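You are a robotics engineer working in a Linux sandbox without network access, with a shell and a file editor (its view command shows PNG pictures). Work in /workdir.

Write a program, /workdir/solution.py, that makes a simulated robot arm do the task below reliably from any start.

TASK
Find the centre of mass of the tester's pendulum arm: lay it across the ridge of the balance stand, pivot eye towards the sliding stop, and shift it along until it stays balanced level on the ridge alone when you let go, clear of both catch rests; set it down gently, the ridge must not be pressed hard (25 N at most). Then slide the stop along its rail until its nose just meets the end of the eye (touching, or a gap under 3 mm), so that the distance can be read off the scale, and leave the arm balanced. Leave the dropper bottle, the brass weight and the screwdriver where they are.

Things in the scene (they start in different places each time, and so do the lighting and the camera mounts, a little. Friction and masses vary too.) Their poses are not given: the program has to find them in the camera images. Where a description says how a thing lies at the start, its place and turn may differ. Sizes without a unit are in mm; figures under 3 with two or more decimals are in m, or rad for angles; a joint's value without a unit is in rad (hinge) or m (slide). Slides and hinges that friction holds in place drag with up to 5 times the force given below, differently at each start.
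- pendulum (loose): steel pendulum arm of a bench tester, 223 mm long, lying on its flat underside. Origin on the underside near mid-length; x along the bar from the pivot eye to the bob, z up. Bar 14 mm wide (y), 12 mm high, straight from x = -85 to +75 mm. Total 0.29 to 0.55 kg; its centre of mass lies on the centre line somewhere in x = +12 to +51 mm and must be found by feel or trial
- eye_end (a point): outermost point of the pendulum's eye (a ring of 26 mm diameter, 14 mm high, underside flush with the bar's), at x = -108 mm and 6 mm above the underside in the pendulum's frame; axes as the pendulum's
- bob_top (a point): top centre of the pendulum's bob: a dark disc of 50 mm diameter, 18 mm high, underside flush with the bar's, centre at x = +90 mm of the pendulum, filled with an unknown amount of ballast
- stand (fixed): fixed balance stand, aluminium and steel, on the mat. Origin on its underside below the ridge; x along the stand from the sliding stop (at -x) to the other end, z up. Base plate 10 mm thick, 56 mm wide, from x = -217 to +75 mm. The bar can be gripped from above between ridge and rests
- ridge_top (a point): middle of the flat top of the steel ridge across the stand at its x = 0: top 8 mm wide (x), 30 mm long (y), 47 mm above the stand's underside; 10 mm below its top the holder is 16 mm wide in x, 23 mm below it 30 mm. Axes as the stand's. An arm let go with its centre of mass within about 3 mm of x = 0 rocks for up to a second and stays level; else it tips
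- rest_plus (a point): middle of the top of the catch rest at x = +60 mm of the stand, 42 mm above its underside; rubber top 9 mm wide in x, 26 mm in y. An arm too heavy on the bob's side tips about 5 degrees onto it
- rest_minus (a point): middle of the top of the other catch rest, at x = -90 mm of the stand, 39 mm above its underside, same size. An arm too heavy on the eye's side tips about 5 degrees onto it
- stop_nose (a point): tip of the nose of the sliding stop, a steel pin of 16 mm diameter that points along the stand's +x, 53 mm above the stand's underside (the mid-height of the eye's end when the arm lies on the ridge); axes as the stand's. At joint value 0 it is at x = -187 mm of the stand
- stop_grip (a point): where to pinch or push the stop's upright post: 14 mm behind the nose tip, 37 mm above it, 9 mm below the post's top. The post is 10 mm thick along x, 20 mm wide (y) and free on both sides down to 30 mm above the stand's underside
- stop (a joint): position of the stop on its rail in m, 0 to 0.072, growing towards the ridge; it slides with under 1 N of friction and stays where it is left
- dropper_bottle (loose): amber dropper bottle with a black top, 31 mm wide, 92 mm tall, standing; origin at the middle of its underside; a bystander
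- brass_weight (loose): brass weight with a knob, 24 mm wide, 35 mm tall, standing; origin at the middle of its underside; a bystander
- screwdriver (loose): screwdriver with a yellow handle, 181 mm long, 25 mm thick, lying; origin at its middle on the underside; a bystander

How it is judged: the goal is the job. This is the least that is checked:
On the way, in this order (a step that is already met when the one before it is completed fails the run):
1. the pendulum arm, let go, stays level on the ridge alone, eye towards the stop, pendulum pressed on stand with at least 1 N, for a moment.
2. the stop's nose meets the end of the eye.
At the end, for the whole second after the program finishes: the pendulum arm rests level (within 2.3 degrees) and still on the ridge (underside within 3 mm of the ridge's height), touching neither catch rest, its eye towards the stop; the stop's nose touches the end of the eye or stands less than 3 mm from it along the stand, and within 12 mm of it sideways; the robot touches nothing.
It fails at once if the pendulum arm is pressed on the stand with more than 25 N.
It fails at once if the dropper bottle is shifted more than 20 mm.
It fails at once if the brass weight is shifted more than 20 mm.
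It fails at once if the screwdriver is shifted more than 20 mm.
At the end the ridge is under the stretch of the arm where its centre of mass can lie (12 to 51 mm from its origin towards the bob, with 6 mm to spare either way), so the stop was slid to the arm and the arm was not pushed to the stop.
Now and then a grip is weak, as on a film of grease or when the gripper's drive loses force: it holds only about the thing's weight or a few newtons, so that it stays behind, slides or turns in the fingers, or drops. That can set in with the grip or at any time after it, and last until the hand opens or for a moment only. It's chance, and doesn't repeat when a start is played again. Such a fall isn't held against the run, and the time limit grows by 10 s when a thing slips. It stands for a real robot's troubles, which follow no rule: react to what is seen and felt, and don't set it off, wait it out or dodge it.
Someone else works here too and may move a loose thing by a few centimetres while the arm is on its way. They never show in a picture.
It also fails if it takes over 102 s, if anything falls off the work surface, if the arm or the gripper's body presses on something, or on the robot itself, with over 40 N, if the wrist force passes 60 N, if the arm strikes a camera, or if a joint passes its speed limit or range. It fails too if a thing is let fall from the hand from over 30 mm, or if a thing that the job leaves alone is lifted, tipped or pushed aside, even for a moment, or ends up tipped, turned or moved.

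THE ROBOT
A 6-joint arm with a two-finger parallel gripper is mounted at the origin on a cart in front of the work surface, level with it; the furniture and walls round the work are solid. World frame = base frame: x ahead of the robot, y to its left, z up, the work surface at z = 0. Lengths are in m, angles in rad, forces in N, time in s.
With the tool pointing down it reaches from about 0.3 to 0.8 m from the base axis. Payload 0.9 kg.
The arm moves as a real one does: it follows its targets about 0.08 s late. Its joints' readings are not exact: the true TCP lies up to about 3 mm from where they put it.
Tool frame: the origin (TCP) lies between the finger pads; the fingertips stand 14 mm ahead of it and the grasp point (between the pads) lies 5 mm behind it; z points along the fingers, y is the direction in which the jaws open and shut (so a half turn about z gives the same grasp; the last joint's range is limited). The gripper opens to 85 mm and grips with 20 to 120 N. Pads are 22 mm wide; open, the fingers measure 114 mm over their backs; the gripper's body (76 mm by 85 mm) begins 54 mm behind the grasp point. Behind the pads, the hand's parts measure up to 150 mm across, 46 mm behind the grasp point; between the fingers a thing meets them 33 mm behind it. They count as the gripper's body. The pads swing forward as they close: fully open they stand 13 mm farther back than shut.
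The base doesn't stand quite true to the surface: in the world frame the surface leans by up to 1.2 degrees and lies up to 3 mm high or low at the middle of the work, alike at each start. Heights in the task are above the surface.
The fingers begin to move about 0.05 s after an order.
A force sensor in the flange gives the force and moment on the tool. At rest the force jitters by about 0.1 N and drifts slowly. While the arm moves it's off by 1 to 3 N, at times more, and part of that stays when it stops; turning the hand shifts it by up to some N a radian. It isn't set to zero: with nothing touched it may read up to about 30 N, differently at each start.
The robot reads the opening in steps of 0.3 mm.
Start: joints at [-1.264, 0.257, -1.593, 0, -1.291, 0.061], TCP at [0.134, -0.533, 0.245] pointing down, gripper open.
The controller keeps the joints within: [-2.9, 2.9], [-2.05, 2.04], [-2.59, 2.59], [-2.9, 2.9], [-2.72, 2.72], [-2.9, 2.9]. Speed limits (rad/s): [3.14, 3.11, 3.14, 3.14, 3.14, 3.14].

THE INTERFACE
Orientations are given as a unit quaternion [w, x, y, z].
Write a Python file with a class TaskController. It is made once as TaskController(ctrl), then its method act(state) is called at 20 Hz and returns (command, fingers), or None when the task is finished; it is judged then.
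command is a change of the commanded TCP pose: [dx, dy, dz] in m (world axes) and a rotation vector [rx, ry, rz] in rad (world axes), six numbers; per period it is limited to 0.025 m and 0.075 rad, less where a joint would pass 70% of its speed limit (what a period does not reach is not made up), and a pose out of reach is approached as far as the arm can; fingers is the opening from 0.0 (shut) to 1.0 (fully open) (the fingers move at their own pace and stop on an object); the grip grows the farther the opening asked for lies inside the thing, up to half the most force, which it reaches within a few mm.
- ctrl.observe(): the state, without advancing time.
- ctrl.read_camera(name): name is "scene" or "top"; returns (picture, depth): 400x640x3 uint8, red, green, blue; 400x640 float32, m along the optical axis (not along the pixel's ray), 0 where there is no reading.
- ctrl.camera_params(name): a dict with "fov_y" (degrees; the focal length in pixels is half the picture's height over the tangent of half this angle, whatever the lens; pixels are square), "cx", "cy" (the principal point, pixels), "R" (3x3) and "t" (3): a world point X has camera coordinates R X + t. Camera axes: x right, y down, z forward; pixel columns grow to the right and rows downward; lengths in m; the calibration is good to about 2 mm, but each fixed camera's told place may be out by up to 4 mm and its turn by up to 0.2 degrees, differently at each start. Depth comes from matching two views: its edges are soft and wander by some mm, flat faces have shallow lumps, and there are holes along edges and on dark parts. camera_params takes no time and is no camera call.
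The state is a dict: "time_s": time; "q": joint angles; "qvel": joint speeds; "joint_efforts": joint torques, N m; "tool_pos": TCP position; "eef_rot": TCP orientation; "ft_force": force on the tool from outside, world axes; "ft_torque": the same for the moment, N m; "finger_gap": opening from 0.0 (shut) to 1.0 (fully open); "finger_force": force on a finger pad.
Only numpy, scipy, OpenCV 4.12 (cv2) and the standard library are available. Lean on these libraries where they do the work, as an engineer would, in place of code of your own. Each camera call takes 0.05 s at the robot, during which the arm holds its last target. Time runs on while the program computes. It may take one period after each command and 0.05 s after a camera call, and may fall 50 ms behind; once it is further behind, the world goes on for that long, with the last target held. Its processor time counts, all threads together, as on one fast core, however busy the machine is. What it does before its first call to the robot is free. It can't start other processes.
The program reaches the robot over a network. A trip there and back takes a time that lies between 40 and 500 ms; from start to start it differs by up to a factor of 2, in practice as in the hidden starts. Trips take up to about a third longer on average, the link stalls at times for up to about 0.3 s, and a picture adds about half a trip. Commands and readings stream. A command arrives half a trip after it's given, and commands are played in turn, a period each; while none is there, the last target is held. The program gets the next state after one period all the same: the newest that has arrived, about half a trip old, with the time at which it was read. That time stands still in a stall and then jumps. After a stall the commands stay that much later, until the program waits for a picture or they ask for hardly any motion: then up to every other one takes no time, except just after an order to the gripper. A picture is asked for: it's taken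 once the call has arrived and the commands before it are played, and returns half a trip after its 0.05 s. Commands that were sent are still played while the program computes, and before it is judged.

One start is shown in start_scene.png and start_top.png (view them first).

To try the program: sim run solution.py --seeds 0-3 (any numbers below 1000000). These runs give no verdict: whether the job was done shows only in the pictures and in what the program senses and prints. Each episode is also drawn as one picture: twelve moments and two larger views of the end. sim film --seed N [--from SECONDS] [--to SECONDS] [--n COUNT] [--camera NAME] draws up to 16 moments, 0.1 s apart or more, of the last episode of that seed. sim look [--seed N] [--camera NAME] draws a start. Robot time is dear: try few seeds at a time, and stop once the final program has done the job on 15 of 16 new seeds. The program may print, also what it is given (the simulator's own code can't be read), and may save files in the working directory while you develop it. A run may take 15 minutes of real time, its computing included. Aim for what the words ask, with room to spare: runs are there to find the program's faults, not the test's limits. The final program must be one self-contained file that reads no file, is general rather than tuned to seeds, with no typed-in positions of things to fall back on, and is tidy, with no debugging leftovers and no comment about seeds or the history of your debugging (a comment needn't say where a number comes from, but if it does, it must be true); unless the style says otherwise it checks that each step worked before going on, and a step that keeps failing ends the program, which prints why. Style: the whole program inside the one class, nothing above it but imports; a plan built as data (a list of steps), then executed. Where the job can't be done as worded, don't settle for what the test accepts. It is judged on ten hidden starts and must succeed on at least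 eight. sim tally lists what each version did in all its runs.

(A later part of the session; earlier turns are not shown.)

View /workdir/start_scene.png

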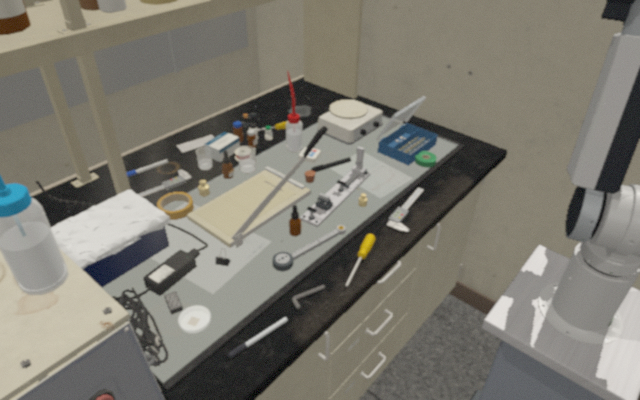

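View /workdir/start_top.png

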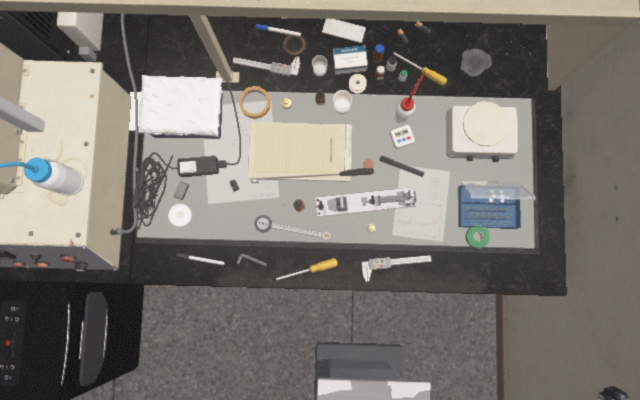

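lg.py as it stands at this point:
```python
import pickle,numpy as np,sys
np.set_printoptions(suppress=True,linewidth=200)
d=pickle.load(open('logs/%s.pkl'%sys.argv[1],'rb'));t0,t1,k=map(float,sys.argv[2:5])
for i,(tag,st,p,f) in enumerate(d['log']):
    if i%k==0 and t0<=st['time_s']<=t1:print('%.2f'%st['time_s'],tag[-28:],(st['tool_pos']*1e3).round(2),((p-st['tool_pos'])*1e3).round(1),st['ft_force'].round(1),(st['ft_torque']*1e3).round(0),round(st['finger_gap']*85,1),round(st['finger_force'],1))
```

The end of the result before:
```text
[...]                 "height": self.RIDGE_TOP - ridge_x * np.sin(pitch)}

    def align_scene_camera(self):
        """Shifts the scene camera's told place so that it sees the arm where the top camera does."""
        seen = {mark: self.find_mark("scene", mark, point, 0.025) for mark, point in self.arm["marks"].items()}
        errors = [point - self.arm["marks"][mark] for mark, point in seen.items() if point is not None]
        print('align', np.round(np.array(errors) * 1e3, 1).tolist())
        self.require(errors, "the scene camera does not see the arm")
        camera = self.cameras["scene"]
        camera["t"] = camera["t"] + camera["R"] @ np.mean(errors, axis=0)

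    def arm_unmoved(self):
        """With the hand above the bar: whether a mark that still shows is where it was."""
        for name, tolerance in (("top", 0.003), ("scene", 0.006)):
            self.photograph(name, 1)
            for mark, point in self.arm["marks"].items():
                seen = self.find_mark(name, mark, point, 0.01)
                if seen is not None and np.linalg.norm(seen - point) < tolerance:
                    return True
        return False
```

```bash
cd /workdir; cat > pk.py <<'E'
import pickle,numpy as np,sys,itertools
for id in sys.argv[1:]:
  L=pickle.load(open('logs/%s.pkl'%id,'rb'))['log'];o=[]
  for tag,g in itertools.groupby(L,key=lambda l:l[0].split('/')[0]):
    g=list(g);F=np.array([l[1]['ft_force'] for l in g]);d=np.linalg.norm(F-F[0],axis=1);i=d.argmax()
    if tag in('set_down','grip_arm','carry_arm','draw_stop_back','slide_stop'):o.append('%s %.0f@%.1f'%(tag[:5],d[i],g[i][1]['time_s']))
  print(id,*o,sep=' | ')
E
python3 pk.py 2064 5152 7988 7811 8922 1747 0570; t=$(python3 pk.py 2064 | grep -o 'grip_ [23][0-9]@[0-9.]*' | tail -1 | cut -d@ -f2); python3 lg.py 2064 $(python3 -c "print($t-2.5)") $(python3 -c "print($t+.7)") 2 | cut -c1-140
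```

```text
2064 | draw_ 13@9.5 | grip_ 21@18.6 | carry 6@28.7 | grip_ 38@39.2 | carry 3@45.9 | set_d 12@51.2 | slide 21@61.0
5152 | draw_ 14@8.9 | grip_ 21@18.0 | carry 4@26.7 | grip_ 30@35.9 | carry 3@41.6 | set_d 9@48.3 | slide 14@61.1
7988 | draw_ 12@10.2 | grip_ 4@14.2 | grip_ 19@26.4 | carry 6@34.8 | grip_ 13@44.6 | carry 3@48.6 | set_d 12@54.4 | slide 23@66.5
7811 | draw_ 12@9.5 | grip_ 19@19.3 | grip_ 19@33.1 | grip_ 16@47.2 | carry 3@54.9 | set_d 9@62.8 | grip_ 7@70.5 | carry 1@77.0 | set_d 9@82.6 | slide 16@92.4
8922 | draw_ 14@11.0 | grip_ 17@20.8 | carry 3@29.4 | set_d 10@37.6 | slide 18@48.3
1747 | draw_ 18@12.5 | grip_ 5@16.9 | grip_ 20@29.5 | carry 4@41.4 | set_d 9@47.8 | slide 14@59.1
0570 | draw_ 14@9.7 | grip_ 2@14.8 | grip_ 17@25.2 | carry 3@32.7 | set_d 11@40.6 | grip_ 5@51.4 | carry 1@53.9 | set_d 11@59.9 | slide 14@72.0
36.86 _surface/descend/read_wrench [524.5   -7.14  40.03] [  0.4   0.4 -13.8] [ 1.  -6.2 -1.2] [-405.  -35. -187.] 27.9 0.0
36.95 rip_arm/feel_surface/descend [524.63  -7.13  40.32] [  0.3   0.3 -16.1] [ 0.8 -6.1 -1.1] [-404.  -27. -184.] 27.9 0.0
37.06 rip_arm/feel_surface/descend [524.69  -7.14  40.46] [  0.2   0.3 -18.2] [ 0.8 -6.  -1.4] [-406.  -19. -198.] 27.9 0.0
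37.16 rip_arm/feel_surface/descend [525.07  -7.11  40.47] [ -0.2   0.3 -20.1] [ 1.  -6.  -1.4] [-409.  -14. -193.] 27.9 0.0
37.19 rip_arm/feel_surface/descend [525.45  -7.09  40.48] [ -0.5   0.3 -21.1] [ 0.9 -6.2 -0.9] [-416.  -27. -192.] 27.9 0.0
37.19 rip_arm/feel_surface/descend [525.45  -7.09  40.48] [ -0.5   0.3 -21.1] [ 0.9 -6.2 -0.9] [-416.  -27. -192.] 27.9 0.0
37.45 rip_arm/feel_surface/descend [526.34  -7.04  37.71] [ -1.4   0.3 -19.3] [ 0.7 -6.  -1. ] [-403.  -26. -183.] 27.9 0.0
37.56 rip_arm/feel_surface/descend [525.86  -7.08  36.86] [ -0.9   0.3 -20.4] [ 1.4 -6.8 -0.8] [-429.  -55. -219.] 27.9 0.0
37.65 rip_arm/feel_surface/descend [525.62  -7.08  35.22] [ -0.7   0.3 -20.7] [ 1.1 -5.7 -1.1] [-391.  -45. -196.] 27.9 0.0
37.76 rip_arm/feel_surface/descend [525.07  -7.11  33.89] [ -0.2   0.3 -21.3] [ 1.1 -5.9 -0.6] [-396.  -53. -210.] 27.9 0.0
37.85 rip_arm/feel_surface/descend [525.29  -7.09  32.68] [ -0.4   0.3 -22.1] [ 1.2 -6.  -0.7] [-384.  -66. -197.] 27.9 0.0
37.96 rip_arm/feel_surface/descend [525.08  -7.11  30.32] [ -0.2   0.3 -21.7] [ 1.4 -5.6 -0.3] [-383.  -58. -203.] 27.9 0.0
38.05 rip_arm/feel_surface/descend [524.97  -7.11  28.39] [ -0.1   0.3 -21.2] [ 1.  -5.6 -0.8] [-363.  -57. -185.] 27.9 0.0
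38.16 rip_arm/feel_surface/descend [524.99  -7.11  26.27] [ -0.1   0.3 -20.1] [ 0.7 -5.7 -0.8] [-367.  -27. -184.] 27.9 0.0
38.24 rip_arm/feel_surface/descend [524.99  -7.11  24.65] [ -0.1   0.3 -19.4] [ 0.7 -6.3 -0.4] [-390.  -38. -185.] 27.9 0.0
38.34 rip_arm/feel_surface/descend [524.99  -7.11  22.72] [ -0.1   0.3 -18.5] [ 2.  -6.3 -1. ] [-398.  -31. -213.] 27.9 0.0
38.46 rip_arm/feel_surface/descend [524.89  -7.11  21.17] [  0.    0.3 -17.9] [ 1.5 -6.4 -1. ] [-417.  -48. -210.] 27.9 0.0
38.56 rip_arm/feel_surface/descend [525.    -7.1   20.35] [ -0.1   0.3 -18. ] [ 1.  -6.6 -0.8] [-407.  -41. -194.] 27.9 0.0
38.66 rip_arm/feel_surface/descend [525.04  -7.11  19.44] [ -0.1   0.3 -18.1] [ 0.8 -6.1 -0.6] [-405.  -21. -181.] 27.9 0.0
38.76 rip_arm/feel_surface/descend [525.02  -7.1   18.45] [ -0.1   0.3 -18.1] [ 0.8 -6.2 -0.8] [-390.  -33. -199.] 27.9 0.0
38.86 grip_arm/move [525.08  -7.09  17.79] [ -0.2   0.3 -17.3] [-0.9 -5.7 12.2] [-195.  116. -169.] 27.9 6.6
38.96 grip_arm/move [525.14  -7.1   17.74] [ -0.2   0.3 -13.1] [-3.4 -4.9 18.1] [ -73.  510. -161.] 27.9 9.5
39.06 grip_arm/move [525.23  -7.08  17.65] [-0.3  0.3 -7.6] [-6.1 -4.5 28.2] [  89.  847. -153.] 27.9 14.6
39.16 grip_arm/move [525.27  -7.08  17.59] [-0.4  0.3 -3.4] [-7.7 -4.1 35.7] [ 190. 1081. -125.] 27.9 18.2
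39.26 grip_arm/settle/wait [525.25  -7.08  17.6 ] [-0.3  0.3 -2.8] [-6.9 -4.2 32.7] [ 162. 1055. -135.] 27.9 16.8
39.36 grip_arm/settle/wait [524.73  -7.12  18.6 ] [ 0.2  0.3 -3.8] [ 1.4 -5.6 -1.2] [-380.  -51. -188.] 27.9 0.0
39.44 grip_arm/settle/wait [523.32  -7.19  21.61] [ 1.6  0.4 -6.8] [ 0.7 -6.6 -0.9] [-383.  -34. -199.] 27.9 0.0
39.56 grip_arm/settle/wait [523.18  -7.2   26.47] [  1.7   0.4 -11.7] [ 1.  -5.7 -0.5] [-397.   -6. -187.] 27.9 0.0
39.64 grip_arm/settle/wait [523.3   -7.2   27.52] [  1.6   0.4 -12.7] [ 1.  -6.  -1.4] [-415.   -7. -184.] 27.9 0.0
39.76 grip_arm/settle/wait [523.4   -7.19  27.78] [  1.5   0.4 -13. ] [ 0.9 -5.9 -1.6] [-410.  -13. -178.] 27.9 0.0
39.86 grip_arm/settle/wait [524.08  -7.15  28.35] [  0.8   0.4 -13.6] [ 0.9 -5.8 -1.4] [-409.  -27. -184.] 27.9 0.0
```

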